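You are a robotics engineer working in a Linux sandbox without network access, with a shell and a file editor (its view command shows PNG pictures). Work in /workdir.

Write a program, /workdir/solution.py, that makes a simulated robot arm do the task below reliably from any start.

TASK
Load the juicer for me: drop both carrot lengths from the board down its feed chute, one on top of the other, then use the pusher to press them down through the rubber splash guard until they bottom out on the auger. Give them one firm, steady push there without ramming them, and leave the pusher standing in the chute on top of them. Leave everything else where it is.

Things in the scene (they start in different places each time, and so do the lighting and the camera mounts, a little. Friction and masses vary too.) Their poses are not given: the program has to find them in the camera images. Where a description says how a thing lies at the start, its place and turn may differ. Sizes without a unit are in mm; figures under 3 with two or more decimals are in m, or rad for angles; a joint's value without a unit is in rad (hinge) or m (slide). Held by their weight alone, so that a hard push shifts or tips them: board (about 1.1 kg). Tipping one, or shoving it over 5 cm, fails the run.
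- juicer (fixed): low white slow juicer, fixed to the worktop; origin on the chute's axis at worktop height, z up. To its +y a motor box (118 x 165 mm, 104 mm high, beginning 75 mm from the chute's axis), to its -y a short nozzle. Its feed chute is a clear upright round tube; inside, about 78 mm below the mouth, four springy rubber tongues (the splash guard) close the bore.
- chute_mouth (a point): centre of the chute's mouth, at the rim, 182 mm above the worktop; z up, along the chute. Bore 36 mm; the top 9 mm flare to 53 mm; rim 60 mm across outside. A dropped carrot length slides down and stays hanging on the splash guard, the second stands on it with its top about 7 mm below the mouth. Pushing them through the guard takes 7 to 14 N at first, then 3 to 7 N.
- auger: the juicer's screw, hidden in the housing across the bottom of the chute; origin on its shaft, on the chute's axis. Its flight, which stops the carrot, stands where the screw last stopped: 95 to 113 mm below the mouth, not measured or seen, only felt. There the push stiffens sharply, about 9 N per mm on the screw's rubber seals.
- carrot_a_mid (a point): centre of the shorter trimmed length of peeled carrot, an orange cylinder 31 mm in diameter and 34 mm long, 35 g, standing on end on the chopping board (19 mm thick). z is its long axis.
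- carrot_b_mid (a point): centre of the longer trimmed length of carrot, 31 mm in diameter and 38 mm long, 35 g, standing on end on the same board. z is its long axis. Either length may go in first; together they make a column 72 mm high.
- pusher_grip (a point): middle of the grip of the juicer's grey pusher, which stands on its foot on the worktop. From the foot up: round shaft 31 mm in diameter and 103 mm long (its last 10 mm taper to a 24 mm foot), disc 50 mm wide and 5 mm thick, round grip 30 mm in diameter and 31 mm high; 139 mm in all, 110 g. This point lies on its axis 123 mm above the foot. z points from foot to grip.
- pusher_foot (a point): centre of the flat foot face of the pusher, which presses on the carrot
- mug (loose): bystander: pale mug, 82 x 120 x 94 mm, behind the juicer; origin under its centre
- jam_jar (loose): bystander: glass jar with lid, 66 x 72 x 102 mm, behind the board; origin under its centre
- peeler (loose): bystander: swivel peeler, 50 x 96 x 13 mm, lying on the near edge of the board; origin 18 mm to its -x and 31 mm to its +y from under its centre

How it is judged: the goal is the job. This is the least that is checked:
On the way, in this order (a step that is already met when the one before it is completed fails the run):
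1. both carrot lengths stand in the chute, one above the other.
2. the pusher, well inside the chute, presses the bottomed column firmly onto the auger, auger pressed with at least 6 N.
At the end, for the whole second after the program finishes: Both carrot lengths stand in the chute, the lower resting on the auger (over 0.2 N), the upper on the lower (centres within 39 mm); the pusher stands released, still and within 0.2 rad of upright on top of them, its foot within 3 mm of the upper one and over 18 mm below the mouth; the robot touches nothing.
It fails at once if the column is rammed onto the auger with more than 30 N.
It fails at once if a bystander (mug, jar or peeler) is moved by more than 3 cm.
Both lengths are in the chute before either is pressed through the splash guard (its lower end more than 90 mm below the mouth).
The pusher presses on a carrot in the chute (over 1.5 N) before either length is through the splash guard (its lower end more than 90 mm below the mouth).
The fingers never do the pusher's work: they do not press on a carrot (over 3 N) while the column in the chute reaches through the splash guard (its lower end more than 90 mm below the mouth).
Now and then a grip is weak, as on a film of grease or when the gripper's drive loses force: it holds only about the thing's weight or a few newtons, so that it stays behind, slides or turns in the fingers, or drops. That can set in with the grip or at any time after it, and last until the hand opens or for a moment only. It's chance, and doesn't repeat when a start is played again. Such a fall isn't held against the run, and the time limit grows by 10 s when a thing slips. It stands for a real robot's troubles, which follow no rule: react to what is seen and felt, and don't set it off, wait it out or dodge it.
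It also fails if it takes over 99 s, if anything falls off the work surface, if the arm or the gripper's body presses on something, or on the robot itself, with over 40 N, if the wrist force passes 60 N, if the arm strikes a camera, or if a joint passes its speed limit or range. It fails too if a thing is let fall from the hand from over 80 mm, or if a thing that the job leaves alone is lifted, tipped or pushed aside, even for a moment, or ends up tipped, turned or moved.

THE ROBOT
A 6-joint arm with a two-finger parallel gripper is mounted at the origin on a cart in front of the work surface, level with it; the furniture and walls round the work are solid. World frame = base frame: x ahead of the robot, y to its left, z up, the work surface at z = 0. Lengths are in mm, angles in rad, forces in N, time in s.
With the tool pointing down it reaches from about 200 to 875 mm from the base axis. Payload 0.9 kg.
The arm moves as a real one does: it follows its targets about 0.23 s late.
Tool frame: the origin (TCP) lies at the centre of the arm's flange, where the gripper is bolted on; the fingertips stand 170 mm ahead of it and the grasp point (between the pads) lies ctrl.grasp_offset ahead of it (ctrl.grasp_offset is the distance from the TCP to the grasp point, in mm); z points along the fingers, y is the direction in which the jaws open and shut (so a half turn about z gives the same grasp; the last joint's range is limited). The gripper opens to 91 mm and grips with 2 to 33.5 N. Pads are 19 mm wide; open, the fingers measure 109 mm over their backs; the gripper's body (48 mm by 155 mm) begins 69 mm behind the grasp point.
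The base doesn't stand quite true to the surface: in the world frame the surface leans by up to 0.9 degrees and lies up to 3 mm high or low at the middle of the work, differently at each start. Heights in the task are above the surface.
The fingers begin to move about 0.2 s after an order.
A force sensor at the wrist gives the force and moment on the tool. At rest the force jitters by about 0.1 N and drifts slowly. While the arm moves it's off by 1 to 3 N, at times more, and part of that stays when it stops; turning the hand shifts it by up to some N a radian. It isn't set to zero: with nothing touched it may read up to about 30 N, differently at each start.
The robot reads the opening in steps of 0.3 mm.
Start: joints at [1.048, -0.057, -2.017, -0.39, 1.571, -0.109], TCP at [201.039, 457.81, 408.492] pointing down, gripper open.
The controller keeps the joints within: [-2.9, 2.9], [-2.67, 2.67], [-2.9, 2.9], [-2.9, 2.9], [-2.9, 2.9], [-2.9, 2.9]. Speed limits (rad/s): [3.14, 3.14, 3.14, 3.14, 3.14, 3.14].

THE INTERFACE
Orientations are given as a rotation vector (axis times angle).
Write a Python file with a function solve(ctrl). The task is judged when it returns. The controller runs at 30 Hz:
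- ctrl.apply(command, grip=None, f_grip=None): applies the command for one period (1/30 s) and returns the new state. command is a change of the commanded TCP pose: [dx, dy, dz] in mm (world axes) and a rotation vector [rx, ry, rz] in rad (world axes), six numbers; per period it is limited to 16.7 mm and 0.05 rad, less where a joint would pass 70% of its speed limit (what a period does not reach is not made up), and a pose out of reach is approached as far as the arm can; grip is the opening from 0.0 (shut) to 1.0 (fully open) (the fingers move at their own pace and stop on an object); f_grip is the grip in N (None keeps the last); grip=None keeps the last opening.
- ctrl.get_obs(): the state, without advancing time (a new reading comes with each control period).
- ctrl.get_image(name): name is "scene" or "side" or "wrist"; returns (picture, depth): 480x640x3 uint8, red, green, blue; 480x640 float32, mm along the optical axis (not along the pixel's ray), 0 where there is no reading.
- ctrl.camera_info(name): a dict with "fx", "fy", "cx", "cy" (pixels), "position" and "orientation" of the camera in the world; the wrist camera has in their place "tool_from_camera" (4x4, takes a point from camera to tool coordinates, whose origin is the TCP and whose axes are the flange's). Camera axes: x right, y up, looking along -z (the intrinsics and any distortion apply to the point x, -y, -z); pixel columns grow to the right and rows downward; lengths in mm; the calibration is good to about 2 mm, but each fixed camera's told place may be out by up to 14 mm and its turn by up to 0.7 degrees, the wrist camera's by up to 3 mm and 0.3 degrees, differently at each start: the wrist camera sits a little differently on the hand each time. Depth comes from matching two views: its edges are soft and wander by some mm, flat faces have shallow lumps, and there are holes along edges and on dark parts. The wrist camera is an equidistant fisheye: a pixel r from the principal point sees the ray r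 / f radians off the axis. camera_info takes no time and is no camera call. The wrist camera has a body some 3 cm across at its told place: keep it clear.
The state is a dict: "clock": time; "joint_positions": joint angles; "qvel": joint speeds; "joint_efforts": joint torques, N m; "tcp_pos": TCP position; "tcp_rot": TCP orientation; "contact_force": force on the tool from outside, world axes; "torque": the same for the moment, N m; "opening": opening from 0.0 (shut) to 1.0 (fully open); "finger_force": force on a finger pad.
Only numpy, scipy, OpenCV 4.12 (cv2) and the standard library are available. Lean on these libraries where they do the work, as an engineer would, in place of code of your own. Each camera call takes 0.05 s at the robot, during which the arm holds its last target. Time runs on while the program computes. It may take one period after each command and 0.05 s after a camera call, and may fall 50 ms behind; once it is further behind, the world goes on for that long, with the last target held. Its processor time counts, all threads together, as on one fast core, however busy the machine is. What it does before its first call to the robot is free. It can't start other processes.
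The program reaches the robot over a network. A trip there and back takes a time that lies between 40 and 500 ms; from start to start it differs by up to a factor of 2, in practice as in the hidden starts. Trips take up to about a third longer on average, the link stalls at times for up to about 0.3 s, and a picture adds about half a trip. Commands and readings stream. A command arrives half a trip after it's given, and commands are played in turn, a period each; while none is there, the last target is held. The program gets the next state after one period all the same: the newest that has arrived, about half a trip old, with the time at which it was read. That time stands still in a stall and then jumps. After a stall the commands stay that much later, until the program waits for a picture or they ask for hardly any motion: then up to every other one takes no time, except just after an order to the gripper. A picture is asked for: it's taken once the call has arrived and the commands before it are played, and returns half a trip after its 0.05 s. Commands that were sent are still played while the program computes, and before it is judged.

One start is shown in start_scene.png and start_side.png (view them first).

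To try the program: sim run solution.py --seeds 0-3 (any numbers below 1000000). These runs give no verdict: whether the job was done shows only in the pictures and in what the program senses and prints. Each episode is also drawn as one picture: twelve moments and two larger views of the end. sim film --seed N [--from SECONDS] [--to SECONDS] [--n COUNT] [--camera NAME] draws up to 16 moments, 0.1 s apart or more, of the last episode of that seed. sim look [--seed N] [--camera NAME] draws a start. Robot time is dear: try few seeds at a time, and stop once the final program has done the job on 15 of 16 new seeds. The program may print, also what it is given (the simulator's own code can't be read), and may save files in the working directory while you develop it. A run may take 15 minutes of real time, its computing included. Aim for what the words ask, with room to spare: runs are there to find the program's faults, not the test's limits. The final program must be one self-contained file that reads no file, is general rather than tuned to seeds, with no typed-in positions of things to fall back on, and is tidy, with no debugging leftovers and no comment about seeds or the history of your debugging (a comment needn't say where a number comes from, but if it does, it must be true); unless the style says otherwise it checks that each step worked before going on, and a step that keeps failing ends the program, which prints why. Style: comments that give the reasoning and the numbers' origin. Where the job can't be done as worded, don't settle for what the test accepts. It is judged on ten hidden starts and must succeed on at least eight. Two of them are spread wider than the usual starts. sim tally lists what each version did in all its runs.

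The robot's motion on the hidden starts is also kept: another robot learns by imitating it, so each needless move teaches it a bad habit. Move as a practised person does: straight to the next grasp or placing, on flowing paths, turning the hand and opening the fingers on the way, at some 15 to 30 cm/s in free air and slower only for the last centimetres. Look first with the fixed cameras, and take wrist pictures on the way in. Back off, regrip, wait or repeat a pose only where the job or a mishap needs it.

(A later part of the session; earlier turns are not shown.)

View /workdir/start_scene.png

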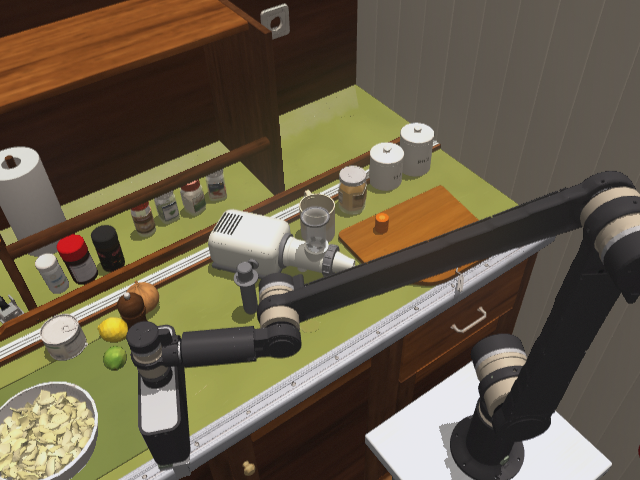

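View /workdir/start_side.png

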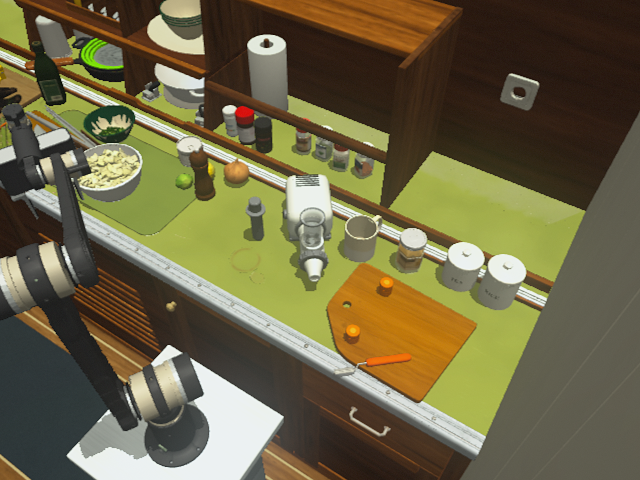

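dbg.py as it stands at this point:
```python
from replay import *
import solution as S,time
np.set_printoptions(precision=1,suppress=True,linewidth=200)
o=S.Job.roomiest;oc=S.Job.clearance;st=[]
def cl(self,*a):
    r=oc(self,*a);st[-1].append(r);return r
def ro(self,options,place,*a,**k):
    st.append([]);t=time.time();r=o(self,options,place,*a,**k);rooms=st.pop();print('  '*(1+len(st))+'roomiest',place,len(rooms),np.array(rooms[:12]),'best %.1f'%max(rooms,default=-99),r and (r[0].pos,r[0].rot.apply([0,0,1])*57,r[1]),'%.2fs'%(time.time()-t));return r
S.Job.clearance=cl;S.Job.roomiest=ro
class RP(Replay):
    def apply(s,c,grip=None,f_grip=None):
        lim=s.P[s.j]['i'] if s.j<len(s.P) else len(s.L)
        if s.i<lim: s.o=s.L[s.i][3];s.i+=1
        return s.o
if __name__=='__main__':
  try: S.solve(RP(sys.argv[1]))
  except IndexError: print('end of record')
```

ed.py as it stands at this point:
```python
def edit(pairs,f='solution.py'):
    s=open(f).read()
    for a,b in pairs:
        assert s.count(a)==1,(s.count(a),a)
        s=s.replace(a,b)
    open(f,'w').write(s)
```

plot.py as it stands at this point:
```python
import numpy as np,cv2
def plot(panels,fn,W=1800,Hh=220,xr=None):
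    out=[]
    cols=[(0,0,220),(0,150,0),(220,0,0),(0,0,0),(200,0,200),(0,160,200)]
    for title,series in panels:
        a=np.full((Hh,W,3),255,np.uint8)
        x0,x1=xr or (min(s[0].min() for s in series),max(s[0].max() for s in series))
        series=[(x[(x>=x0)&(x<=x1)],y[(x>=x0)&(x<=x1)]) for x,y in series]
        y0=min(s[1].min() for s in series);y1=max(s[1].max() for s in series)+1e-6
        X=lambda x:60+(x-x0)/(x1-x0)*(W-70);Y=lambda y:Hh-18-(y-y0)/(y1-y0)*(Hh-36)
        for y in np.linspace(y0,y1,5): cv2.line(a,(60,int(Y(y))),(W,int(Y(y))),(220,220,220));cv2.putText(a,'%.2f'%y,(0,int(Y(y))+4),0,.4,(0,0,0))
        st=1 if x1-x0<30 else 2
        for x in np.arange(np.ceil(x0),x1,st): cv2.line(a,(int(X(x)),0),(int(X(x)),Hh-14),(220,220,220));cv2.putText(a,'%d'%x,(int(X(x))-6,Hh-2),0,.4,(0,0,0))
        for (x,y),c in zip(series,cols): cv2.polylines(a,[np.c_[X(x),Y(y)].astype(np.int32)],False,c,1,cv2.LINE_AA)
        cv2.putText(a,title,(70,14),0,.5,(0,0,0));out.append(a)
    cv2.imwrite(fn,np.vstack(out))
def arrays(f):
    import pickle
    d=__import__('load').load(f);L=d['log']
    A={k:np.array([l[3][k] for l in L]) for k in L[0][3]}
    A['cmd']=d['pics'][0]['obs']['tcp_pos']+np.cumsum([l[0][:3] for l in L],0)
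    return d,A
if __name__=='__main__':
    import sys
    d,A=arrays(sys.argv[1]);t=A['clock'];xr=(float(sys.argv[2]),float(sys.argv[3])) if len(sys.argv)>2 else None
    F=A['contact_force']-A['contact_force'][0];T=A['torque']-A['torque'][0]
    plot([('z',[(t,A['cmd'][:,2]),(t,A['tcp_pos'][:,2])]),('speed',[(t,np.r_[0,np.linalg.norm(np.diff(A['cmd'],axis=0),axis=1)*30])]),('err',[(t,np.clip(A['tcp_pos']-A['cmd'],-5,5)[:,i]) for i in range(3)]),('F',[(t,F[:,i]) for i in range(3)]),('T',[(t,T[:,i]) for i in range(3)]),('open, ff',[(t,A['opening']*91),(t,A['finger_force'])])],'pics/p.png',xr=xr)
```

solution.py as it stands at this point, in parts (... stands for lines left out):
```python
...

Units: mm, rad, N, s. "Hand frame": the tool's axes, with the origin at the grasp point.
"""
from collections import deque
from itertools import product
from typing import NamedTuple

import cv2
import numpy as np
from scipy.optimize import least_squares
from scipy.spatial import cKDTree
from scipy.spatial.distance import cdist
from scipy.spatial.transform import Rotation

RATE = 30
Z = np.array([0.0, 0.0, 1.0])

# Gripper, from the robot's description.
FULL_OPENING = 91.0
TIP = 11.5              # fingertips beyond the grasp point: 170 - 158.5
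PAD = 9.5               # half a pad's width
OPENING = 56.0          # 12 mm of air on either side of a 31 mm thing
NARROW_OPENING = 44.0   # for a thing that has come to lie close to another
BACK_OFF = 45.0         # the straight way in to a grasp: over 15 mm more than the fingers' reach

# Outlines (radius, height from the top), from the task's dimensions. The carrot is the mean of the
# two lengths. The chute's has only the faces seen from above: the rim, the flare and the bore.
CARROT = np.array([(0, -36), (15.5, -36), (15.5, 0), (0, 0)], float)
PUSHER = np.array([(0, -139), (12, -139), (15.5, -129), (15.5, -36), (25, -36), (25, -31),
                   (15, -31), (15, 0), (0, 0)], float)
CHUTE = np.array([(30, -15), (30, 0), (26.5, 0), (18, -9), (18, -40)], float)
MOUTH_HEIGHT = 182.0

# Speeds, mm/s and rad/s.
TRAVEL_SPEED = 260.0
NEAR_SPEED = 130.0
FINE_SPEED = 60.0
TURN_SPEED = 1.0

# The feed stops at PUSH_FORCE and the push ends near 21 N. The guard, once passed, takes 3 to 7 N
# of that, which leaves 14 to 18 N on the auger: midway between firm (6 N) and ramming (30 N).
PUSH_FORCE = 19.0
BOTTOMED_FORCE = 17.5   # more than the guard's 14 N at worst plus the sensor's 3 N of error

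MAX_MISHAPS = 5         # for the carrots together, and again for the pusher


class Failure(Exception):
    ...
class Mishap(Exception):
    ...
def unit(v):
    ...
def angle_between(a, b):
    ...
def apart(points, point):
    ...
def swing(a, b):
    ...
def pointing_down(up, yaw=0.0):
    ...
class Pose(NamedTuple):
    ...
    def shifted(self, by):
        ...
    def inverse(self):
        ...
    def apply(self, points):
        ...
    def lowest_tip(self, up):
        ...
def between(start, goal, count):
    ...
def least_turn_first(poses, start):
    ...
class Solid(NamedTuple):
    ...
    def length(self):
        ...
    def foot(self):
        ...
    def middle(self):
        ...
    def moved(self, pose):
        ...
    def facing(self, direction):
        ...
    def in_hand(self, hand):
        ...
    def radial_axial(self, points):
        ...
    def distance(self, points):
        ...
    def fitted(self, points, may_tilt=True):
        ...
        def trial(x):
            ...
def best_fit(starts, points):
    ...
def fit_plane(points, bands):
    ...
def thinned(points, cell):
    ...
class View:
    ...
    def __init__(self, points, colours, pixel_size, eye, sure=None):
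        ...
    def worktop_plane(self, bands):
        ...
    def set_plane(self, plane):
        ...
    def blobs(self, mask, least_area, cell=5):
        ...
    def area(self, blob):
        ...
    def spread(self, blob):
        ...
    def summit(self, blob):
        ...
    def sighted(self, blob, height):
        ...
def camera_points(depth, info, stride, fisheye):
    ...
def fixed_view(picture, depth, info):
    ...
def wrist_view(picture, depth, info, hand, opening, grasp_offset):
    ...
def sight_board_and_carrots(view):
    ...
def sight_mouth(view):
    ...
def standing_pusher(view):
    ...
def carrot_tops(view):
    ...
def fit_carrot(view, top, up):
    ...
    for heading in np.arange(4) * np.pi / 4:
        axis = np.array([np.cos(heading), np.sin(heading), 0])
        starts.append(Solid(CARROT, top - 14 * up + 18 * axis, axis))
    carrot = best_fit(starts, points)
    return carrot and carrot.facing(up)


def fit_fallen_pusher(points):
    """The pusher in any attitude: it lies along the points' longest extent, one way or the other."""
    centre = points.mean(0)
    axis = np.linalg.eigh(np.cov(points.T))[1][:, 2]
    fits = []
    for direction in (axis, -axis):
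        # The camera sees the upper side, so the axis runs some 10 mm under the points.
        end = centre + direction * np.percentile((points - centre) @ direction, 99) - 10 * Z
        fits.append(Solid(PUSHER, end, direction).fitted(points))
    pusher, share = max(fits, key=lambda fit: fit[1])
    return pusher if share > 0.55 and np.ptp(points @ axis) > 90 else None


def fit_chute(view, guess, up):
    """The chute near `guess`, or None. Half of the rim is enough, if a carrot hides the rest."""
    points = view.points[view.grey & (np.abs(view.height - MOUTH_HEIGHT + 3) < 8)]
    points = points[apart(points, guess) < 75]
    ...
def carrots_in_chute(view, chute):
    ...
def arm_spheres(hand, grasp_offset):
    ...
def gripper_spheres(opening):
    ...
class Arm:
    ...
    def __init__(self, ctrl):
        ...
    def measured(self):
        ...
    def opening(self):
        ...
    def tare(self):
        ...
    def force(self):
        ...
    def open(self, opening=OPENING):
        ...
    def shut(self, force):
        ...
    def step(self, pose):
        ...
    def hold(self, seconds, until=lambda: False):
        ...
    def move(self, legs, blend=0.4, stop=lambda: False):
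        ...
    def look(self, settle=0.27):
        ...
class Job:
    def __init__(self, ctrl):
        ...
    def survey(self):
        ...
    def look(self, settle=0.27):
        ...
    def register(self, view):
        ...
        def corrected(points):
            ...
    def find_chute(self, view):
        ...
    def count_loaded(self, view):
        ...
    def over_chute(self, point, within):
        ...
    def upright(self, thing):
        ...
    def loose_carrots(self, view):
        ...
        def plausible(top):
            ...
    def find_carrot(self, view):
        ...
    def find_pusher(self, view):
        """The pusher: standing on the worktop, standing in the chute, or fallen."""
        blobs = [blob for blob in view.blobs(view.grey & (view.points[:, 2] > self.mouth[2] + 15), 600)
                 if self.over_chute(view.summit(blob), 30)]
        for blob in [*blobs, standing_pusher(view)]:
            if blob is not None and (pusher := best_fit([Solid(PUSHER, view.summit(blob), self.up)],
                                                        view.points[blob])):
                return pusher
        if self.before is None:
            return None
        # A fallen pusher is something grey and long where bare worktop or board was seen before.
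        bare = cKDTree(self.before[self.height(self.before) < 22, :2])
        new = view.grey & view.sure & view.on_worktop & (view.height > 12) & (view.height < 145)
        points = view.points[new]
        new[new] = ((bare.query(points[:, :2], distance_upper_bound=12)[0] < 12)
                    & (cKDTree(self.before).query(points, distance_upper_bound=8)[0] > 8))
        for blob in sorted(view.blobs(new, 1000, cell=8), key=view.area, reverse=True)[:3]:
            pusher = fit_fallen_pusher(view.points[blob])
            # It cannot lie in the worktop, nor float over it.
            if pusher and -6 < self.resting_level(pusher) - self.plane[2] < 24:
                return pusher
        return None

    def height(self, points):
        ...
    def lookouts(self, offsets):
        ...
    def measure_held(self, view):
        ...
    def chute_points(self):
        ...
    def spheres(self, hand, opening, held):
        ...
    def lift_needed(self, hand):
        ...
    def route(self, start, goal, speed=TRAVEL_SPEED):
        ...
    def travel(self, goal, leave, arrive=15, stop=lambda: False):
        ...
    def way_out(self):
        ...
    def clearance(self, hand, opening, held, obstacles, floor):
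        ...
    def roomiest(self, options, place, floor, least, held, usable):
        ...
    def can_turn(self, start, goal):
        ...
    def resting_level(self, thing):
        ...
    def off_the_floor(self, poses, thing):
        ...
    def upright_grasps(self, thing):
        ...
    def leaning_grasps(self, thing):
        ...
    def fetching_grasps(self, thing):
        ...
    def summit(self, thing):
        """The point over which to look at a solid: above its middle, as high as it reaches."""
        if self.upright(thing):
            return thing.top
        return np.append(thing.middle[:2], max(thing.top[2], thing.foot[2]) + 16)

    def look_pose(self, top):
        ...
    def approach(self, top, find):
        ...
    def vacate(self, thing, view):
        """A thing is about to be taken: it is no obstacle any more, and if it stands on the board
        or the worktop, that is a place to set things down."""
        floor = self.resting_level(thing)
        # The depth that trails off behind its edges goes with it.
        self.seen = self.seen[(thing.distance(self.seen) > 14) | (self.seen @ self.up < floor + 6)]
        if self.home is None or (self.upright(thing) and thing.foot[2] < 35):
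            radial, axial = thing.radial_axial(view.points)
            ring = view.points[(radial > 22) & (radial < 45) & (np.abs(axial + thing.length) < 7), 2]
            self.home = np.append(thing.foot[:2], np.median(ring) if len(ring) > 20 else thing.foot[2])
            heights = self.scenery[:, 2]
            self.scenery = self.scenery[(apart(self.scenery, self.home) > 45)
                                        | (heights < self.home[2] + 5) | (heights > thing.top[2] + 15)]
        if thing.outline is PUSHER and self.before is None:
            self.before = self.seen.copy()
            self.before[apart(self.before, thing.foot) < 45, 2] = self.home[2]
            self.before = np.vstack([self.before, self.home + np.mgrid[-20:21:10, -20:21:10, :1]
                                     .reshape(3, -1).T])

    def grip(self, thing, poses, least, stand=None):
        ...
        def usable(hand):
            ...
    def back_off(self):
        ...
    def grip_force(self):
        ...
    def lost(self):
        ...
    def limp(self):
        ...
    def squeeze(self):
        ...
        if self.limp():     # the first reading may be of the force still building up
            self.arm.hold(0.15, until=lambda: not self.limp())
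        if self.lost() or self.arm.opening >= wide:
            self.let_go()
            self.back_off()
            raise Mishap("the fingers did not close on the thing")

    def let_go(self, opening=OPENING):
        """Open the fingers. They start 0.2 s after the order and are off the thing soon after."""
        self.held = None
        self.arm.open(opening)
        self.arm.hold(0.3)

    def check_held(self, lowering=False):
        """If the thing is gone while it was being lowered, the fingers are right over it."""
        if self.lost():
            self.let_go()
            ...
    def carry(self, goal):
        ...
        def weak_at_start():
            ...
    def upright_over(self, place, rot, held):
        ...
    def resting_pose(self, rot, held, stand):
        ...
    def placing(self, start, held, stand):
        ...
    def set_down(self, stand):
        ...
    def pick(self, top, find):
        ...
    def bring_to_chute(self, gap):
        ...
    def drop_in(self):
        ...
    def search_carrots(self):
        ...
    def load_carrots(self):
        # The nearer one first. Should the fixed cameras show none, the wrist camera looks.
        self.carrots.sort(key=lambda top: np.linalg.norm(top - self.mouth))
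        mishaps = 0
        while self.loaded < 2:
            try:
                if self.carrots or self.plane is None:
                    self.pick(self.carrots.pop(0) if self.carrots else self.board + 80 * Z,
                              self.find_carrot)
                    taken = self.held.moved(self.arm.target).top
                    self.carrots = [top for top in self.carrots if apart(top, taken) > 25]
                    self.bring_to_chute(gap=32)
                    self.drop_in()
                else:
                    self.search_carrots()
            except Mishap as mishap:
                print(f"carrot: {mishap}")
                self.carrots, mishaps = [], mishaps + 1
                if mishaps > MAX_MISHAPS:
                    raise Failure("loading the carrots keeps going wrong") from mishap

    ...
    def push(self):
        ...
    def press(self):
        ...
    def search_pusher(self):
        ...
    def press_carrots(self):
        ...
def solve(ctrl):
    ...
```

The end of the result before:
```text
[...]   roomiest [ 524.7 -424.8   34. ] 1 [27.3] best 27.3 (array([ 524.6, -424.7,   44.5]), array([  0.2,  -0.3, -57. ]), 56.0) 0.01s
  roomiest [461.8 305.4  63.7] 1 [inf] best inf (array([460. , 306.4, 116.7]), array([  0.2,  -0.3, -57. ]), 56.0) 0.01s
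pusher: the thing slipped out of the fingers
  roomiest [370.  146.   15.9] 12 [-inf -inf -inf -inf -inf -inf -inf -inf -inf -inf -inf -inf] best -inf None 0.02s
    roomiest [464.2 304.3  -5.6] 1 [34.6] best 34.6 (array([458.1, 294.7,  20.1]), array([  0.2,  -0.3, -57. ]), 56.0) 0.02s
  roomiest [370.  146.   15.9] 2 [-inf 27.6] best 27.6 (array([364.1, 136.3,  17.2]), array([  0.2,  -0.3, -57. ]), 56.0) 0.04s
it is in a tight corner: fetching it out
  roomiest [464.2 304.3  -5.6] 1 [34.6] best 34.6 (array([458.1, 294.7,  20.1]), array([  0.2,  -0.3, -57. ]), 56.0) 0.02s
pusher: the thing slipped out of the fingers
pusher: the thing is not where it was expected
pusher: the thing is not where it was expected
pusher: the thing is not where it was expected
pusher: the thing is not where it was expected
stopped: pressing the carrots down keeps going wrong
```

```bash
cd /workdir && cat > d7.py <<'E'
from dbg import *
S.Job.clearance=oc;S.Job.roomiest=o
import matplotlib;matplotlib.use('Agg')
import matplotlib.pyplot as plt
of=S.fit_fallen_pusher;P=[]
def f2(points):
    centre = points.mean(0)
    axis = np.linalg.eigh(np.cov(points.T))[1][:, 2]
    r=of(points);print('   blob',len(points),centre,'ptp %.0f'%np.ptp(points@axis),'->',r and (r.top,r.axis*57, 'share %.2f'%np.mean(abs(r.distance(points))<1.5)));P.append((points,r));return r
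S.fit_fallen_pusher=f2
ofp=S.Job.find_pusher
def fp(self,view):
    r=ofp(self,view);print('find',self.ctrl.j-1,r and (r.top,r.axis*57,self.resting_level(r)-self.plane[2]));return r
S.Job.find_pusher=fp
try:S.solve(RP(sys.argv[1]))
except IndexError:pass
fig,ax=plt.subplots(3,4,figsize=(16,12))
for a,(p,r) in zip(ax.flat,P):
    a.scatter(p[:,0],p[:,1],c=p[:,2],s=4);a.axis('equal')
    if r:a.plot(*np.array([r.top,r.foot]).T[:2],'r');a.plot(*r.top[:2],'ro')
plt.savefig('pics/p.png',dpi=80)
E
python3 d7.py data/m_223251103.pkl
```

```text
Traceback (most recent call last):
  File "/workdir/d7.py", line 3, in <module>
    import matplotlib;matplotlib.use('Agg')
    ^^^^^^^^^^^^^^^^^
ModuleNotFoundError: No module named 'matplotlib'
```

```bash
cd /workdir && python3 - <<'E'
s=open('d7.py').read()
s=s.replace("import matplotlib;matplotlib.use('Agg')\nimport matplotlib.pyplot as plt\n","import cv2\n")
s=s[:s.index('fig,ax')]+'''
ims=[]
for p,r in P[:12]:
    im=np.zeros((400,400,3),np.uint8);c=p.mean(0)[:2];f=lambda q:tuple(int(v) for v in (q[:2]-c)*2+200)
    for q in p: cv2.circle(im,f(q),1,(255,int(np.clip(q[2]*5,0,255)),0),-1)
    if r: cv2.line(im,f(r.top),f(r.foot),(0,0,255),1);cv2.circle(im,f(r.top),4,(0,0,255),-1)
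    ims.append(im)
while len(ims)%4: ims.append(ims[0]*0)
cv2.imwrite('pics/p.png',np.vstack([np.hstack(ims[i:i+4]) for i in range(0,len(ims),4)]))
'''
open('d7.py','w').write(s)
E
python3 d7.py data/m_223251103.pkl
```

View /workdir/pics/p.png

```text
find 7 (array([459.4, 306.6, 133.2]), array([-1.9,  1. , 57. ]), np.float64(0.2947232570344269))
pusher: the thing slipped out of the fingers
   blob 298 [368.1 150.   29.9] ptp 126 -> (array([323.9,  93.9,  23.6]), array([-31.5, -47.1,   5.9]), 'share 0.91')
find 8 (array([323.9,  93.9,  23.6]), array([-31.5, -47.1,   5.9]), np.float64(0.7978026240601253))
   blob 1609 [376.7 147.9  28.6] ptp 131 -> (array([334.7,  86.7,  22.9]), array([-29.6, -48.3,   6.2]), 'share 0.98')
find 9 (array([334.7,  86.7,  22.9]), array([-29.6, -48.3,   6.2]), np.float64(-0.526861844985703))
   blob 1640 [376.3 149.6  29.1] ptp 131 -> (array([334. ,  87. ,  23.3]), array([-29.6, -48.4,   6. ]), 'share 0.98')
find 10 (array([334. ,  87. ,  23.3]), array([-29.6, -48.4,   6. ]), np.float64(0.2313226145031244))
it is in a tight corner: fetching it out
pusher: the thing slipped out of the fingers
   blob 763 [583.7 163.2  40.9] ptp 99 -> None
   blob 1188 [454.6 263.1  26.3] ptp 86 -> None
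find 11 None
   blob 277 [437.8 240.1  30.8] ptp 125 -> (array([390.5, 183.2,  23.5]), array([-34.6, -44.9,   5.8]), 'share 0.87')
find 12 (array([390.5, 183.2,  23.5]), array([-34.6, -44.9,   5.8]), np.float64(0.9886590110795943))
   blob 1424 [445.9 246.7  27.5] ptp 112 -> (array([472.3, 287.6,   9. ]), array([34.7, 44.9, -5.7]), 'share 0.93')
find 13 None
pusher: the thing is not where it was expected
   blob 1426 [446. 247.  28.] ptp 109 -> (array([472.4, 288. ,   9.5]), array([34.6, 44.9, -5.7]), 'share 0.94')
find 14 None
   blob 296 [433.5 234.   31.5] ptp 124 -> (array([388.1, 182.4,  24.1]), array([-35. , -44.6,   5.9]), 'share 0.85')
find 15 (array([388.1, 182.4,  24.1]), array([-35. , -44.6,   5.9]), np.float64(1.5933315189165107))
   blob 1401 [445.1 245.9  27.4] ptp 131 -> (array([472.9, 288.8,   8.7]), array([34.4, 45.1, -5.6]), 'share 0.96')
find 16 None
pusher: the thing is not where it was expected
   blob 1415 [445.7 246.5  27.9] ptp 129 -> (array([404.9, 200.4,  21.3]), array([-34.5, -44.9,   6.3]), 'share 0.94')
find 17 (array([404.9, 200.4,  21.3]), array([-34.5, -44.9,   6.3]), np.float64(-2.0970310795343075))
   blob 1424 [445.2 246.1  28. ] ptp 127 -> (array([472.6, 288.2,   9.5]), array([34.7, 44.9, -5.7]), 'share 0.94')
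find 18 None
pusher: the thing is not where it was expected
   blob 1398 [445.3 246.1  28. ] ptp 132 -> (array([472.9, 288.3,   9.3]), array([34.6, 44.9, -5.8]), 'share 0.94')
find 19 None
   blob 275 [437.1 238.1  31. ] ptp 126 -> (array([389.4, 183.4,  24.1]), array([-35.2, -44.4,   5.8]), 'share 0.91')
find 20 (array([389.4, 183.4,  24.1]), array([-35.2, -44.4,   5.8]), np.float64(1.6553792206594444))
   blob 1407 [445.5 246.2  27.3] ptp 131 -> (array([472.4, 287.6,   8.8]), array([34.7, 44.8, -5.7]), 'share 0.93')
find 21 None
pusher: the thing is not where it was expected
stopped: pressing the carrots down keeps going wrong
```

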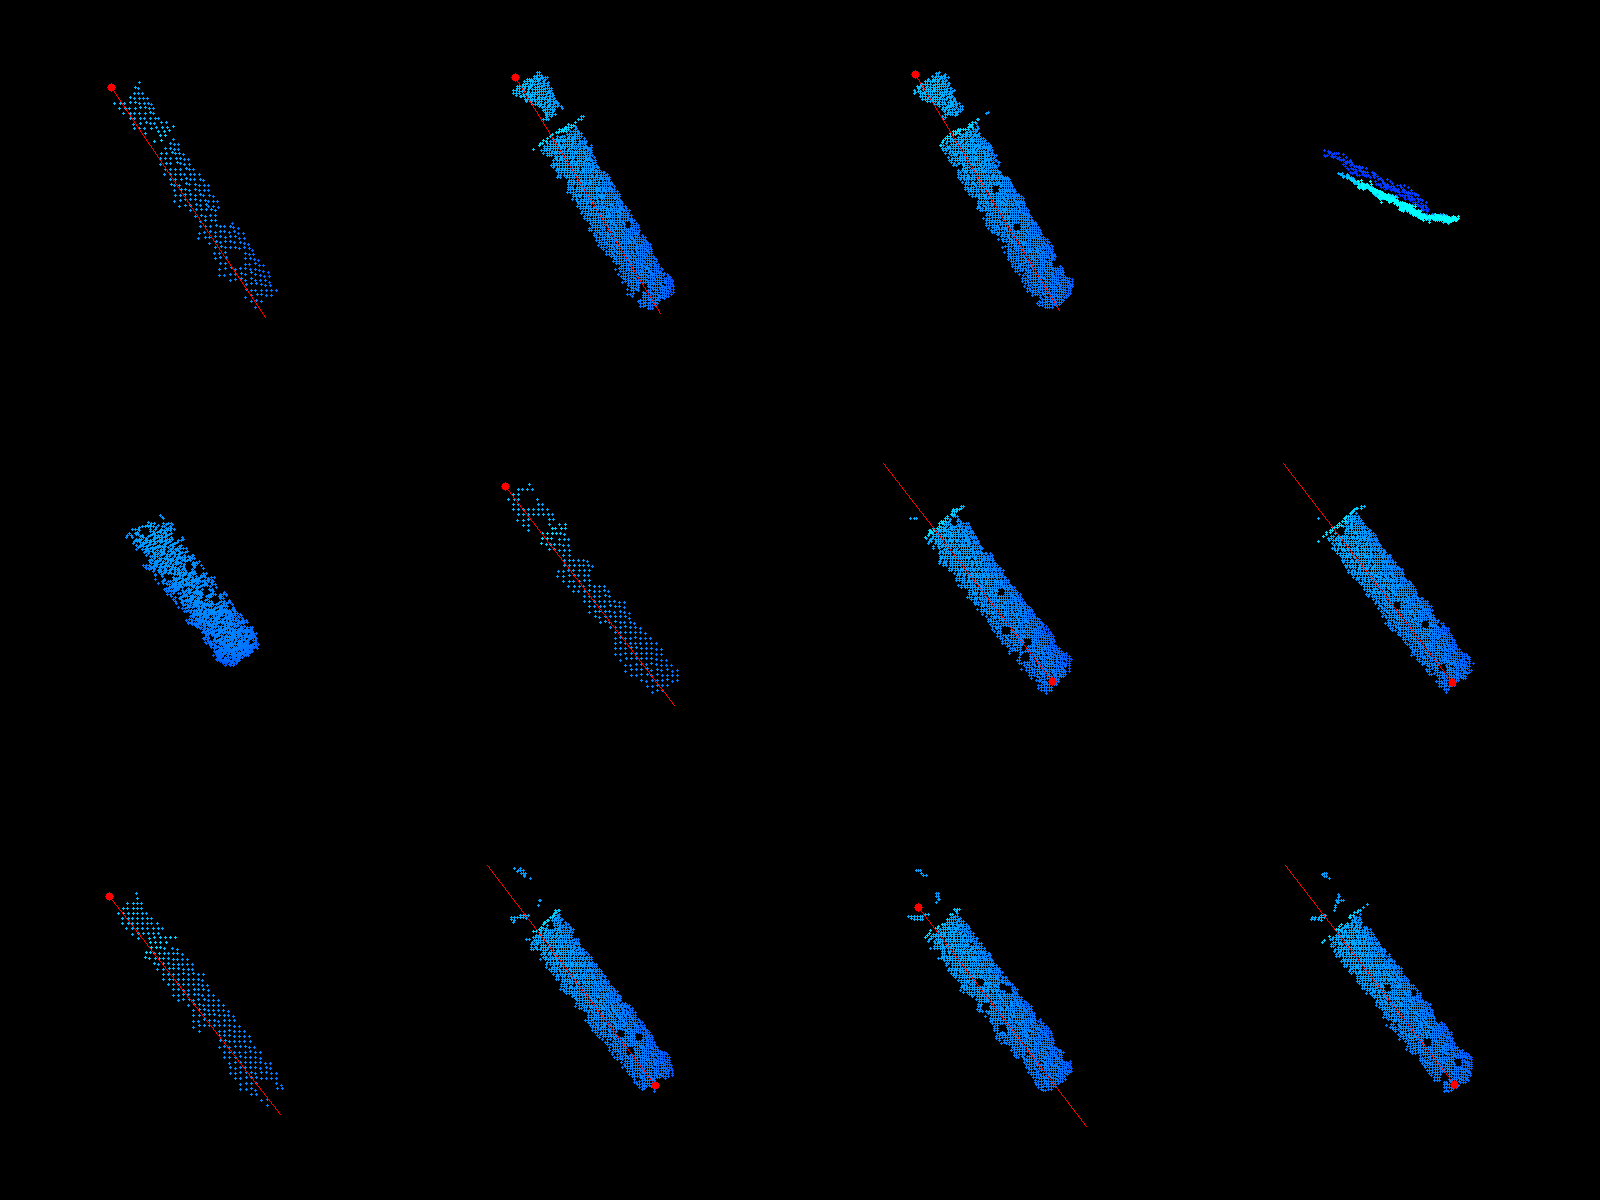

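```bash
cd /workdir && python3 - <<'E'
from ed import edit
edit([('''def fit_fallen_pusher(points):
    """The pusher in any attitude: it lies along the points' longest extent, one way or the other."""
    centre = points.mean(0)
    axis = np.linalg.eigh(np.cov(points.T))[1][:, 2]
    fits = []
    for direction in (axis, -axis):
        # The camera sees the upper side, so the axis runs some 10 mm under the points.
        end = centre + direction * np.percentile((points - centre) @ direction, 99) - 10 * Z
        fits.append(Solid(PUSHER, end, direction).fitted(points))
    pusher, share = max(fits, key=lambda fit: fit[1])
    return pusher if share > 0.55 and np.ptp(points @ axis) > 90 else None
''','''def fallen_pusher_fits(points):
    """Ways in which the pusher may lie in the points, the best first. It lies along their longest
    extent, one way or the other, and either of its ends may be hidden."""
    centre = points.mean(0)
    axis = np.linalg.eigh(np.cov(points.T))[1][:, 2]
    if np.ptp(points @ axis) < 90:
        return []
    fits = []
    for direction in (axis, -axis):
        first, last = np.percentile((points - centre) @ direction, [1, 99])
        for top in (last, first - PUSHER[0, 1]):
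            # The camera sees the upper side, so the axis runs some 10 mm under the points.
            fits.append(Solid(PUSHER, centre + top * direction - 10 * Z, direction).fitted(points))
    return [pusher for pusher, share in sorted(fits, key=lambda fit: -fit[1]) if share > 0.55]
'''),
('''            pusher = fit_fallen_pusher(view.points[blob])
            # It cannot lie in the worktop, nor float over it.
            if pusher and -6 < self.resting_level(pusher) - self.plane[2] < 24:
                return pusher
''','''            for pusher in fallen_pusher_fits(view.points[blob]):
                # It cannot lie in the worktop, nor float over it.
                if -6 < self.resting_level(pusher) - self.plane[2] < 24:
                    return pusher
'''),
('''        """The point over which to look at a solid: above its middle, as high as it reaches."""
        if self.upright(thing):
            return thing.top
        return np.append(thing.middle[:2], max(thing.top[2], thing.foot[2]) + 16)
''','''        """The point over which to look at a solid: its top, or if it lies, so far above its middle
        that the fingers hide neither end from the camera."""
        if self.upright(thing):
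            return thing.top
        return np.append(thing.middle[:2], max(thing.top[2], thing.foot[2]) + 0.6 * thing.length)
''')])
E
cat > d7.py <<'E'
from dbg import *
S.Job.clearance=oc;S.Job.roomiest=o
ofp=S.Job.find_pusher
def fp(self,view):
    t=time.time();r=ofp(self,view);print('find',self.ctrl.j-1,r and (r.top,r.axis*57,round(self.resting_level(r)-self.plane[2],1)),'%.2f'%(time.time()-t))
    if len(sys.argv)>2 and self.ctrl.j>int(sys.argv[2]):
        while self.ctrl.j<len(self.ctrl.P):
            r=ofp(self,self.look());print('  +',self.ctrl.j-1,r and (r.top,r.axis*57))
        sys.exit()
    return r
S.Job.find_pusher=fp
try:S.solve(RP(sys.argv[1]))
except IndexError:pass
E
python3 d7.py data/m_223251103.pkl 11
cat > d8.py <<'E'
from dbg import *
import glob
orr=S.Job.register
class Stop(Exception):pass
def rg(self,view):
    rough=[c.copy() for c in self.carrots];m=self.mouth.copy();orr(self,view)
    print('  rough',*rough,'tops',*S.carrot_tops(view),'shift',(self.mouth-m)[:2],'hand',self.arm.target.pos);raise Stop
S.Job.register=rg
for f in sys.argv[1:]:
    print(f,end='')
    try:S.solve(RP(f))
    except Stop:pass
E
python3 d8.py data/[h-n]_*.pkl
```

```text
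find 7 (array([459.4, 306.6, 133.2]), array([-1.9,  1. , 57. ]), np.float64(0.3)) 0.06
pusher: the thing slipped out of the fingers
find 8 (array([323.9,  93.9,  23.6]), array([-31.5, -47.1,   5.9]), np.float64(0.8)) 0.26
find 9 (array([334.7,  86.7,  22.9]), array([-29.6, -48.3,   6.2]), np.float64(-0.5)) 0.32
find 10 (array([334. ,  87. ,  23.3]), array([-29.6, -48.4,   6. ]), np.float64(0.2)) 0.32
it is in a tight corner: fetching it out
pusher: the thing slipped out of the fingers
find 11 None 0.62
  + 12 (array([390.5, 183.2,  23.5]), array([-34.6, -44.9,   5.8]))
  + 13 (array([391.6, 182.9,  22.6]), array([-34.5, -45. ,   5.9]))
  + 14 (array([391.8, 183. ,  23.1]), array([-34.4, -45. ,   5.9]))
  + 15 (array([388.1, 182.4,  24.1]), array([-35. , -44.6,   5.9]))
  + 16 (array([391.8, 182.8,  22.3]), array([-34.4, -45. ,   6. ]))
  + 17 (array([391.2, 182.9,  23. ]), array([-34.6, -44.9,   5.9]))
  + 18 (array([390.4, 181.7,  23.2]), array([-34.6, -44.9,   5.9]))
  + 19 (array([391.8, 183.1,  23.2]), array([-34.6, -44.9,   6.1]))
  + 20 (array([389.4, 183.4,  24.1]), array([-35.2, -44.4,   5.8]))
  + 21 (array([391.2, 182.2,  22.2]), array([-34.5, -45. ,   5.8]))
data/h_222130458.pkl  rough [ 493.8 -269.5   52. ] tops [ 398.9 -183.6   52.5] [ 488.3 -271.4   56.3] shift [-5.5 -1.9] hand [ 399.4 -180.4  115.2]
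data/h_222130483.pkl  rough [ 454.  -247.2   52. ] tops [ 539.9 -176.4   53.8] shift [0. 0.] hand [ 538.  -187.2  115.4]
data/h_222130494.pkl  rough [ 489.1 -250.5   52. ] tops [ 503.9 -249.    49.5] [ 502.6 -176.7   46.7] shift [14.8  1.4] hand [ 487.5 -177.4  115.4]
data/h_222130761.pkl  rough [ 474.7 -217.2   52. ] tops [ 410.3 -164.6   53.3] [ 485.4 -218.6   55.6] shift [10.8 -1.4] hand [ 397.9 -163.8  115.3]
data/h_222229396.pkl  rough [ 445.4 -303.4   52. ] tops [ 516.1 -241.9   50.2] shift [0. 0.] hand [ 499.8 -246.6  115.4]
data/h_222238966.pkl  rough [ 524.  -308.2   52. ] tops [ 490.8 -142.4   53.1] [ 521.6 -321.4   55.2] shift [ -2.4 -13.1] hand [ 487.5 -130.6  143.9]
data/h_222252548.pkl  rough [ 526.4 -223.4   52. ] tops [ 517.9 -226.6   46.2] [ 535.1 -108.7   52.8] shift [-8.5 -3.2] hand [ 541.1 -100.8  117. ]
data/h_222256092.pkl  rough [ 478.6 -302.9   52. ] tops [ 407.7 -242.4   56.9] [ 476.5 -300.8   52.8] shift [-2.2  2.1] hand [ 409.9 -243.   115.4]
data/i_222447100.pkl  rough [ 562.4 -353.3   52. ] tops [ 411.1 -208.3   52.8] shift [0. 0.] hand [ 390.3 -211.6  115.4]
data/i_222447785.pkl  rough [ 535.7 -249.9   52. ] tops [ 442.2 -182.2   49.1] [ 554.1 -249.    51.1] shift [18.3  1. ] hand [ 423.4 -185.7  115.2]
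data/j_222609790.pkl  rough [ 453.1 -378.1   52. ] tops [ 433.8 -169.8   51.6] [ 466.7 -364.4   43.6] shift [13.6 13.8] hand [ 419.6 -186.9  143.1]
data/j_222610069.pkl  rough [ 467.1 -227.2   52. ] tops [ 489.6 -223.    55.6] [ 542.7 -132.5   58.8] shift [22.5  4.2] hand [ 520.3 -132.7  115.4]
data/k_222862765.pkl  rough [ 562.4 -353.3   52. ] tops [ 411.3 -208.4   52.8] shift [0. 0.] hand [ 390.3 -211.6  115.4]
data/l_223018587.pkl  rough [ 552.5 -379.    52. ] tops [ 559.2 -209.2   51. ] [ 565.7 -388.3   44.5] shift [13.1 -9.3] hand [ 545.5 -198.5  116.8]
data/l_223018804.pkl  rough [ 417.8 -368.2   52. ] tops [ 430.5 -222.4   54.3] [ 435.1 -344.6   49.9] shift [17.3 23.6] hand [ 414.8 -245.7  115.6]
data/m_223251103.pkl  rough [ 530.9 -417.1   52. ] tops [ 427.8 -233.5   47. ] [ 522.5 -422.4   51.5] shift [-8.4 -5.3] hand [ 429.7 -227.   116.6]
data/m_223251295.pkl  rough [ 509.5 -208.7   52. ] tops [ 450.  -184.4   57.9] [ 518.9 -219.5   53.6] shift [  9.4 -10.9] hand [ 438.5 -171.6  114.6]
data/n_223473994.pkl  rough [ 442.  -183.3   52. ] tops [ 501.8 -136.8   51.1] [ 401.2 -302.4   30.1] shift [0. 0.] hand [ 492.9 -136.6  115.4]
```

```bash
cd /workdir && python3 - <<'E'
from ed import edit
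edit([('''                    self.pick(self.carrots.pop(0) if self.carrots else self.board + 80 * Z,
                              self.find_carrot)
                    taken = self.held.moved(self.arm.target).top
                    self.carrots = [top for top in self.carrots if apart(top, taken) > 25]
''','''                    self.pick(self.carrots[0] if self.carrots else self.board + 80 * Z,
                              self.find_carrot)
                    taken = self.held.moved(self.arm.target).top
                    self.carrots = [top for top in self.carrots[1:] if apart(top, taken) > 25]
'''),
('''# The feed stops at PUSH_FORCE and the push ends near 21 N. The guard, once passed, takes 3 to 7 N
# of that, which leaves 14 to 18 N on the auger: midway between firm (6 N) and ramming (30 N).
''','''# The feed stops at PUSH_FORCE, and the force settles there to within about a newton. The guard,
# once passed, takes 3 to 7 N of that, which leaves 12 to 16 N on the auger: twice what counts as
# firm (6 N) and half of what counts as ramming (30 N).
'''),
('''BACK_OFF = 45.0         # the straight way in to a grasp: over 15 mm more than the fingers' reach
''','''BACK_OFF = 45.0         # the straight way in to a grasp: the fingers reach 28 mm down at most
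'''),
('''    def let_go(self, opening=OPENING):
        """Open the fingers. They start 0.2 s after the order and are off the thing soon after."""
        self.held = None
        self.arm.open(opening)
''','''    def let_go(self):
        """Open the fingers. They start 0.2 s after the order and are off the thing soon after."""
        self.held = None
        self.arm.open()
''')])
E
python3 d8.py data/[h-n]_*.pkl | cut -c1-200; awk 'length>100{print FILENAME": "FNR": "length}' solution.py; grep -n "let_go(" solution.py; python3 -m pyflakes solution.py 2>&1 | head
```

```text
data/h_222130458.pkl  rough [ 399.6 -181.1   52. ] [ 493.8 -269.5   52. ] tops [ 398.9 -183.6   52.5] [ 488.3 -271.4   56.3] shift [-0.6 -2.5] hand [ 399.4 -180.4  115.2]
data/h_222130483.pkl  rough [ 537.4 -186.7   52. ] [ 454.  -247.2   52. ] tops [ 539.9 -176.4   53.8] shift [ 2.5 10.3] hand [ 538.  -187.2  115.4]
data/h_222130494.pkl  rough [ 486.1 -178.    52. ] [ 489.1 -250.5   52. ] tops [ 503.9 -249.    49.5] [ 502.6 -176.7   46.7] shift [14.8  1.4] hand [ 487.5 -177.4  115.4]
data/h_222130761.pkl  rough [ 396.7 -162.9   52. ] [ 474.7 -217.2   52. ] tops [ 410.3 -164.6   53.3] [ 485.4 -218.6   55.6] shift [10.8 -1.4] hand [ 397.9 -163.8  115.3]
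data/h_222229396.pkl  rough [ 498.4 -247.1   52. ] [ 445.4 -303.4   52. ] tops [ 516.1 -241.9   50.2] shift [17.7  5.1] hand [ 499.8 -246.6  115.4]
data/h_222238966.pkl  rough [ 488.3 -125.3   52. ] [ 524.  -308.2   52. ] tops [ 490.8 -142.4   53.1] [ 521.6 -321.4   55.2] shift [ -2.4 -13.1] hand [ 487.5 -130.6  143.9]
data/h_222252548.pkl  rough [ 540.4 -102.5   52. ] [ 526.4 -223.4   52. ] tops [ 517.9 -226.6   46.2] [ 535.1 -108.7   52.8] shift [-5.3 -6.2] hand [ 541.1 -100.8  117. ]
data/h_222256092.pkl  rough [ 410.3 -243.9   52. ] [ 478.6 -302.9   52. ] tops [ 407.7 -242.4   56.9] [ 476.5 -300.8   52.8] shift [-2.6  1.5] hand [ 409.9 -243.   115.4]
data/i_222447100.pkl  rough [ 389.3 -210.7   52. ] [ 562.4 -353.3   52. ] tops [ 411.1 -208.3   52.8] shift [21.7  2.4] hand [ 390.3 -211.6  115.4]
data/i_222447785.pkl  rough [ 422.2 -184.7   52. ] [ 535.7 -249.9   52. ] tops [ 442.2 -182.2   49.1] [ 554.1 -249.    51.1] shift [18.3  1. ] hand [ 423.4 -185.7  115.2]
data/j_222609790.pkl  rough [ 419.6 -184.1   52. ] [ 453.1 -378.1   52. ] tops [ 433.8 -169.8   51.6] [ 466.7 -364.4   43.6] shift [13.6 13.8] hand [ 419.6 -186.9  143.1]
data/j_222610069.pkl  rough [ 520.5 -133.3   52. ] [ 467.1 -227.2   52. ] tops [ 489.6 -223.    55.6] [ 542.7 -132.5   58.8] shift [22.2  0.8] hand [ 520.3 -132.7  115.4]
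data/k_222862765.pkl  rough [ 389.3 -210.7   52. ] [ 562.4 -353.3   52. ] tops [ 411.3 -208.4   52.8] shift [22.   2.3] hand [ 390.3 -211.6  115.4]
data/l_223018587.pkl  rough [ 544.5 -200.    52. ] [ 552.5 -379.    52. ] tops [ 559.2 -209.2   51. ] [ 565.7 -388.3   44.5] shift [13.1 -9.3] hand [ 545.5 -198.5  116.8]
data/l_223018804.pkl  rough [ 413.9 -245.    52. ] [ 417.8 -368.2   52. ] tops [ 430.5 -222.4   54.3] [ 435.1 -344.6   49.9] shift [16.6 22.6] hand [ 414.8 -245.7  115.6]
data/m_223251103.pkl  rough [ 429.2 -228.1   52. ] [ 530.9 -417.1   52. ] tops [ 427.8 -233.5   47. ] [ 522.5 -422.4   51.5] shift [-1.4 -5.4] hand [ 429.7 -227.   116.6]
data/m_223251295.pkl  rough [ 439.  -172.6   52. ] [ 509.5 -208.7   52. ] tops [ 450.  -184.4   57.9] [ 518.9 -219.5   53.6] shift [  9.4 -10.9] hand [ 438.5 -171.6  114.6]
data/n_223473994.pkl  rough [ 491.7 -135.6   52. ] [ 442.  -183.3   52. ] tops [ 501.8 -136.8   51.1] [ 401.2 -302.4   30.1] shift [10.1 -1.2] hand [ 492.9 -136.6  115.4]
solution.py: 284: 103
solution.py: 608: 103
solution.py: 678: 103
solution.py: 786: 103
solution.py: 818: 101
solution.py: 872: 101
solution.py: 873: 103
solution.py: 875: 102
solution.py: 928: 101
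solution.py: 929: 103
solution.py: 932: 103
solution.py: 947: 101
solution.py: 1045: 101
solution.py: 1053: 104
solution.py: 1103: 101
990:            self.let_go()
994:    def let_go(self):
1003:            self.let_go()
1078:        self.let_go()
1133:        self.let_go()
1231:        self.let_go()
```

```bash
cd /workdir && cat > d9.py <<'E'
from dbg import *
import glob
seen=set()
for f in sorted(glob.glob('data/[b-p]_*.pkl')):
    try:
        c=RP(f)
    except Exception as e: continue
    p=[p for p in c.P if p['z'] is not None and 'position' in p['info']]
    v=None
    for q in p:
        if q.get('name',q.get('n','side'))=='side': v=S.fixed_view(q['im'],q['z'],q['info']);break
    if v is None: continue
    key=tuple(np.round(q['info']['position'],1))
    if key in seen: continue
    seen.add(key)
    b,cs=S.sight_board_and_carrots(v);m=S.sight_mouth(v);pu=S.standing_pusher(v)
    g=v.points[v.green&(abs(v.height)<5)&(v.points[:,0]<650)]
    print(f[5:16],'board',b is not None and b[:2].round(),'c',*[t[:2].round() for t in cs],'m',m is not None and m[:2].round(),'p',pu is not None and v.sighted(pu,120)[:2].round(),'top x',np.percentile(g[:,0],.3).round(),'y',np.percentile(g[:,1],.05).round())
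E
python3 d9.py; for n in 284 608 678 786 818 872 873 875 928 929 932 947 1045 1053 1103; do sed -n ${n}p solution.py; done
```

```text
b_220794321 board [ 459. -266.] c [ 526. -315.] [ 461. -173.] m [425. 108.] p [352. 259.] top x 338.0 y -541.0
b_220807586 board [ 465. -323.] c [ 535. -355.] [ 452. -197.] m [487. -12.] p [499. 154.] top x 327.0 y -520.0
b_220851662 board [ 484. -257.] c [ 463. -235.] [ 472. -342.] m [431. 110.] p [372. 279.] top x 348.0 y -512.0
c_221003275 board [ 471. -266.] c [ 507. -196.] [ 425. -212.] m [421.   3.] p [374. 280.] top x 343.0 y -535.0
c_221005728 board [ 451. -254.] c [ 480. -230.] [ 535. -211.] m [507.   3.] p [401. 209.] top x 328.0 y -531.0
c_221006259 board [ 483. -270.] c [ 458. -238.] [ 549. -233.] m [522. -10.] p [483. 215.] top x 345.0 y -522.0
c_221022702 board [ 456. -266.] c [ 500. -335.] [ 438. -168.] m [501.  34.] p [397. 235.] top x 331.0 y -525.0
d_221087061 board [ 467. -266.] c [ 545. -200.] [ 553. -379.] m [485.  49.] p [408. 240.] top x 328.0 y -517.0
d_221095780 board [ 444. -227.] c [ 531. -267.] [ 419. -156.] m [434.  61.] p [457. 352.] top x 326.0 y -511.0
d_221135408 board [ 455. -285.] c [ 414. -245.] [ 418. -368.] m [418.  18.] p [448. 248.] top x 331.0 y -549.0
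f_221663693 board [ 451. -303.] c [ 538. -306.] [ 516. -190.] m [456.   5.] p [462. 178.] top x 333.0 y -508.0
f_221663801 board [ 452. -249.] c [ 439. -173.] [ 509. -209.] m [422. -11.] p [347. 319.] top x 326.0 y -517.0
f_221663937 board [ 471. -317.] c [ 531. -417.] [ 429. -228.] m [431.  27.] p [462. 310.] top x 342.0 y -525.0
h_222130458 board [ 459. -273.] c [ 494. -269.] [ 400. -181.] m [500. -24.] p [436. 249.] top x 335.0 y -526.0
h_222130483 board [ 456. -264.] c [ 537. -187.] [ 454. -247.] m [483.  16.] p [477. 294.] top x 343.0 y -537.0
h_222130494 board [ 450. -195.] c [ 489. -250.] [ 486. -178.] m [453.  69.] p [373. 298.] top x 331.0 y -522.0
h_222130761 board [ 448. -231.] c [ 475. -217.] [ 397. -163.] m [417.  92.] p [463. 274.] top x 326.0 y -529.0
h_222229396 board [ 454. -282.] c [ 498. -247.] [ 445. -303.] m [416. -36.] p [432. 208.] top x 325.0 y -535.0
h_222238966 board [ 448. -256.] c [ 524. -308.] [ 488. -125.] m [504. -12.] p [457. 270.] top x 334.0 y -513.0
h_222252548 board [ 460. -212.] c [ 526. -223.] [ 540. -103.] m [424. 155.] p [396. 239.] top x 344.0 y -524.0
h_222256092 board [ 456. -279.] c [ 410. -244.] [ 479. -303.] m [429. -14.] p [414. 102.] top x 339.0 y -530.0
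i_222447100 board [ 468. -268.] c [ 562. -353.] [ 389. -211.] m [493.  11.] p [436.  97.] top x 323.0 y -534.0
i_222447785 board [ 456. -278.] c [ 536. -250.] [ 422. -185.] m [455.  97.] p [412. 226.] top x 327.0 y -525.0
j_222609790 board [ 458. -279.] c [ 420. -184.] [ 453. -378.] m [440. -69.] p [454. 260.] top x 334.0 y -537.0
j_222610069 board [ 439. -253.] c [ 520. -133.] [ 467. -227.] m [449.  42.] p [445. 222.] top x 320.0 y -525.0
n_223473994 board [ 452. -259.] c [ 442. -183.] [ 492. -136.] m [415. 150.] p [478.  82.] top x 337.0 y -519.0
    """A fixed camera's view, with the worktop put at z = 0: its told pose is too rough for heights."""
            points = view.points[view.sure & (view.height > -5) & (apart(view.points, view.eye) < 400)]
        blobs = [blob for blob in view.blobs(view.grey & (view.points[:, 2] > self.mouth[2] + 15), 600)
        if spheres is None or earlier is None or min(spheres[:, :3] @ self.up - spheres[:, 3]) < floor:
        level = thing.top @ self.up + (heights * rise - radii * np.sqrt(max(1 - rise ** 2, 0))).min()
        holds = sorted(product(enumerate(depths), yaws, (0, 0.3, -0.3, 0.65, -0.65), (0, 0.4, -0.4)),
                       key=lambda h: 0.3 * h[0][0] + abs(np.sin(2 * h[1])) + abs(h[2]) + 2 * abs(h[3]))
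                      pointing_down(self.up, heading + yaw) * Rotation.from_euler("yx", [lean, roll]))
            ring = view.points[(radial > 22) & (radial < 45) & (np.abs(axial + thing.length) < 7), 2]
            self.home = np.append(thing.foot[:2], np.median(ring) if len(ring) > 20 else thing.foot[2])
                                        | (heights < self.home[2] + 5) | (heights > thing.top[2] + 15)]
        choice = self.roomiest(options, thing.middle, self.resting_level(thing), least, None, usable)
        """The hand's pose with a solid on the free place: upright if `stand`, else as it is held."""
        """A resting pose with room for the robot, to be reached from `start`; None if there is none."""
        """Carry the held thing to `gap` over the mouth and measure how it sits in the hand there."""
```

```bash
cd /workdir && python3 - <<'E'
from ed import edit
edit([('''    """A fixed camera's view, with the worktop put at z = 0: its told pose is too rough for heights."""''',
'''    """A fixed camera's view, with the worktop put at z = 0: its told pose is only rough."""'''),
('''            points = view.points[view.sure & (view.height > -5) & (apart(view.points, view.eye) < 400)]
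''','''            near = apart(view.points, view.eye) < 400
            points = view.points[view.sure & near & (view.height > -5)]
'''),
('''        blobs = [blob for blob in view.blobs(view.grey & (view.points[:, 2] > self.mouth[2] + 15), 600)
                 if self.over_chute(view.summit(blob), 30)]
''','''        high = view.grey & (view.points[:, 2] > self.mouth[2] + 15)
        blobs = [blob for blob in view.blobs(high, 600) if self.over_chute(view.summit(blob), 30)]
'''),
('''        if spheres is None or earlier is None or min(spheres[:, :3] @ self.up - spheres[:, 3]) < floor:
''','''        if (spheres is None or earlier is None
                or min(spheres[:, :3] @ self.up - spheres[:, 3]) < floor):
'''),
('''        level = thing.top @ self.up + (heights * rise - radii * np.sqrt(max(1 - rise ** 2, 0))).min()
''','''        level = thing.top @ self.up + min(heights * rise - radii * np.sqrt(max(1 - rise ** 2, 0)))
'''),
('''        holds = sorted(product(enumerate(depths), yaws, (0, 0.3, -0.3, 0.65, -0.65), (0, 0.4, -0.4)),
                       key=lambda h: 0.3 * h[0][0] + abs(np.sin(2 * h[1])) + abs(h[2]) + 2 * abs(h[3]))
        poses = [Pose(thing.top - depth * thing.axis,
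                      pointing_down(self.up, heading + yaw) * Rotation.from_euler("yx", [lean, roll]))
                 for (_, depth), yaw, lean, roll in holds]
''','''
        def oddness(hold):
            depth, yaw, lean, roll = hold
            return 0.3 * depths.index(depth) + abs(np.sin(2 * yaw)) + abs(lean) + 2 * abs(roll)

        holds = product(depths, yaws, (0, 0.3, -0.3, 0.65, -0.65), (0, 0.4, -0.4))
        poses = [Pose(thing.top - depth * thing.axis, pointing_down(self.up, heading + yaw)
                      * Rotation.from_euler("yx", [lean, roll]))
                 for depth, yaw, lean, roll in sorted(holds, key=oddness)]
'''),
('''            ring = view.points[(radial > 22) & (radial < 45) & (np.abs(axial + thing.length) < 7), 2]
            self.home = np.append(thing.foot[:2], np.median(ring) if len(ring) > 20 else thing.foot[2])
            heights = self.scenery[:, 2]
            self.scenery = self.scenery[(apart(self.scenery, self.home) > 45)
                                        | (heights < self.home[2] + 5) | (heights > thing.top[2] + 15)]
''','''            ring = (radial > 22) & (radial < 45) & (np.abs(axial + thing.length) < 7)
            ground = np.median(view.points[ring, 2]) if ring.sum() > 20 else thing.foot[2]
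            self.home = np.append(thing.foot[:2], ground)
            heights = self.scenery[:, 2]
            self.scenery = self.scenery[(apart(self.scenery, self.home) > 45)
                                        | (heights < ground + 5) | (heights > thing.top[2] + 15)]
'''),
('''        choice = self.roomiest(options, thing.middle, self.resting_level(thing), least, None, usable)
''','''        floor = self.resting_level(thing)
        choice = self.roomiest(options, thing.middle, floor, least, None, usable)
'''),
('''"""The hand's pose with a solid on the free place: upright if `stand`, else as it is held."""''','''"""The hand's pose with a solid on the free place: upright if `stand`, else as held."""'''),
('''"""A resting pose with room for the robot, to be reached from `start`; None if there is none."""''','''"""A resting pose with room for the robot, to be reached from `start`, or None."""'''),
('''"""Carry the held thing to `gap` over the mouth and measure how it sits in the hand there."""''','''"""Carry the held thing to `gap` over the mouth and measure there how it is held."""'''),
])
E
awk 'length>100{print FILENAME": "FNR": "length}' solution.py
cat > d10.py <<'E'
from dbg import *
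S.Job.clearance=oc;S.Job.roomiest=o
class Stop(Exception):pass
n=[0];og=S.Job.grip
def g(self,thing,poses,least,stand=None):
    n[0]+=1
    if n[0]<2: return og(self,thing,poses,least,stand)
    w=self.scenery[(self.scenery[:,1]<-480)&(self.scenery[:,2]>150)&(self.scenery[:,0]<650)];print('wall scenery',len(w),np.percentile(w[:,1],[1,50,99]) if len(w) else '',np.percentile(w[:,0],[1,99]) if len(w) else '')
    w=self.seen[(self.seen[:,1]<-480)&(self.seen[:,2]>60)&(self.seen[:,0]<600)];print('wall seen',len(w),np.percentile(w[:,1],[1,50,99]) if len(w) else '')
    for x in (400,540):
      for y in (-425,-450,-475):
        top=np.array([x,y,52.]);t=S.Solid(S.CARROT,top,self.up)
        try: lp=self.look_pose(top).pos-top
        except S.Failure as e: lp=e
        ch=self.roomiest([(p,56.) for p in self.upright_grasps(t)],t.middle,self.resting_level(t),4,None,lambda h:True)
        print(x,y,lp,ch and np.degrees(ch[0].rot.as_euler('zyx')).round())
    raise Stop
S.Job.grip=g
for f in sys.argv[1:]:
    n[0]=0
    try:S.solve(RP(f))
    except Stop:pass
E
python3 d10.py data/m_223251103.pkl data/l_223018587.pkl data/j_222609790.pkl
```

```text
wall scenery 594 [-534.7 -530.8 -528. ] [330.1 644. ]
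wall seen 948 [-537.2 -534.5 -530.4]
400 -425 [-0.3  0.4 61.5] [-15.   0. 180.]
400 -450 [-26.8  30.3  61.5] [  0.   0. 180.]
400 -475 [-51.8  61.6  61.5] [  0.   0. 180.]
540 -425 [-16.   12.7  61.5] [  0.   0. 180.]
540 -450 [-31.   26.   61.5] [-45.   0. 180.]
540 -475 [-60.3  53.2  61.5] [-75.   0. 180.]
carrot: the thing slipped out of the fingers
wall scenery 375 [-538.5 -535.2 -531.1] [344.6 645.5]
wall seen 6 [-537.4 -535.9 -534.3]
400 -425 [-0.1 -0.7 61.5] [  -0.    0. -179.]
400 -450 [-26.7  29.2  61.5] [  -0.    0. -179.]
400 -475 [-51.6  60.5  61.5] [  -0.    0. -179.]
540 -425 [-0.1 -0.7 87.8] [ -15.    0. -179.]
540 -450 [-30.8  24.9  72.1] [  -0.    0. -179.]
540 -475 [-60.1  52.1  72.1] [  -0.    0. -179.]
the grip has weakened: taking hold again
wall scenery 624 [-533.3 -528.7 -524.4] [346.7 647.9]
wall seen 972 [-537.2 -534.3 -531.2]
400 -425 [-14.3  13.5  61.5] [  -0.    1. -179.]
400 -450 [-40.4  43.8  61.5] [  30.    1. -179.]
400 -475 [-52.   60.2  61.5] [  45.    1. -179.]
540 -425 [-16.3  11.3  61.5] [  -0.    1. -179.]
540 -450 [-46.6  37.4  61.5] [ -30.    1. -179.]
540 -475 [-75.6  65.1  61.5] [ -75.    1. -179.]
```

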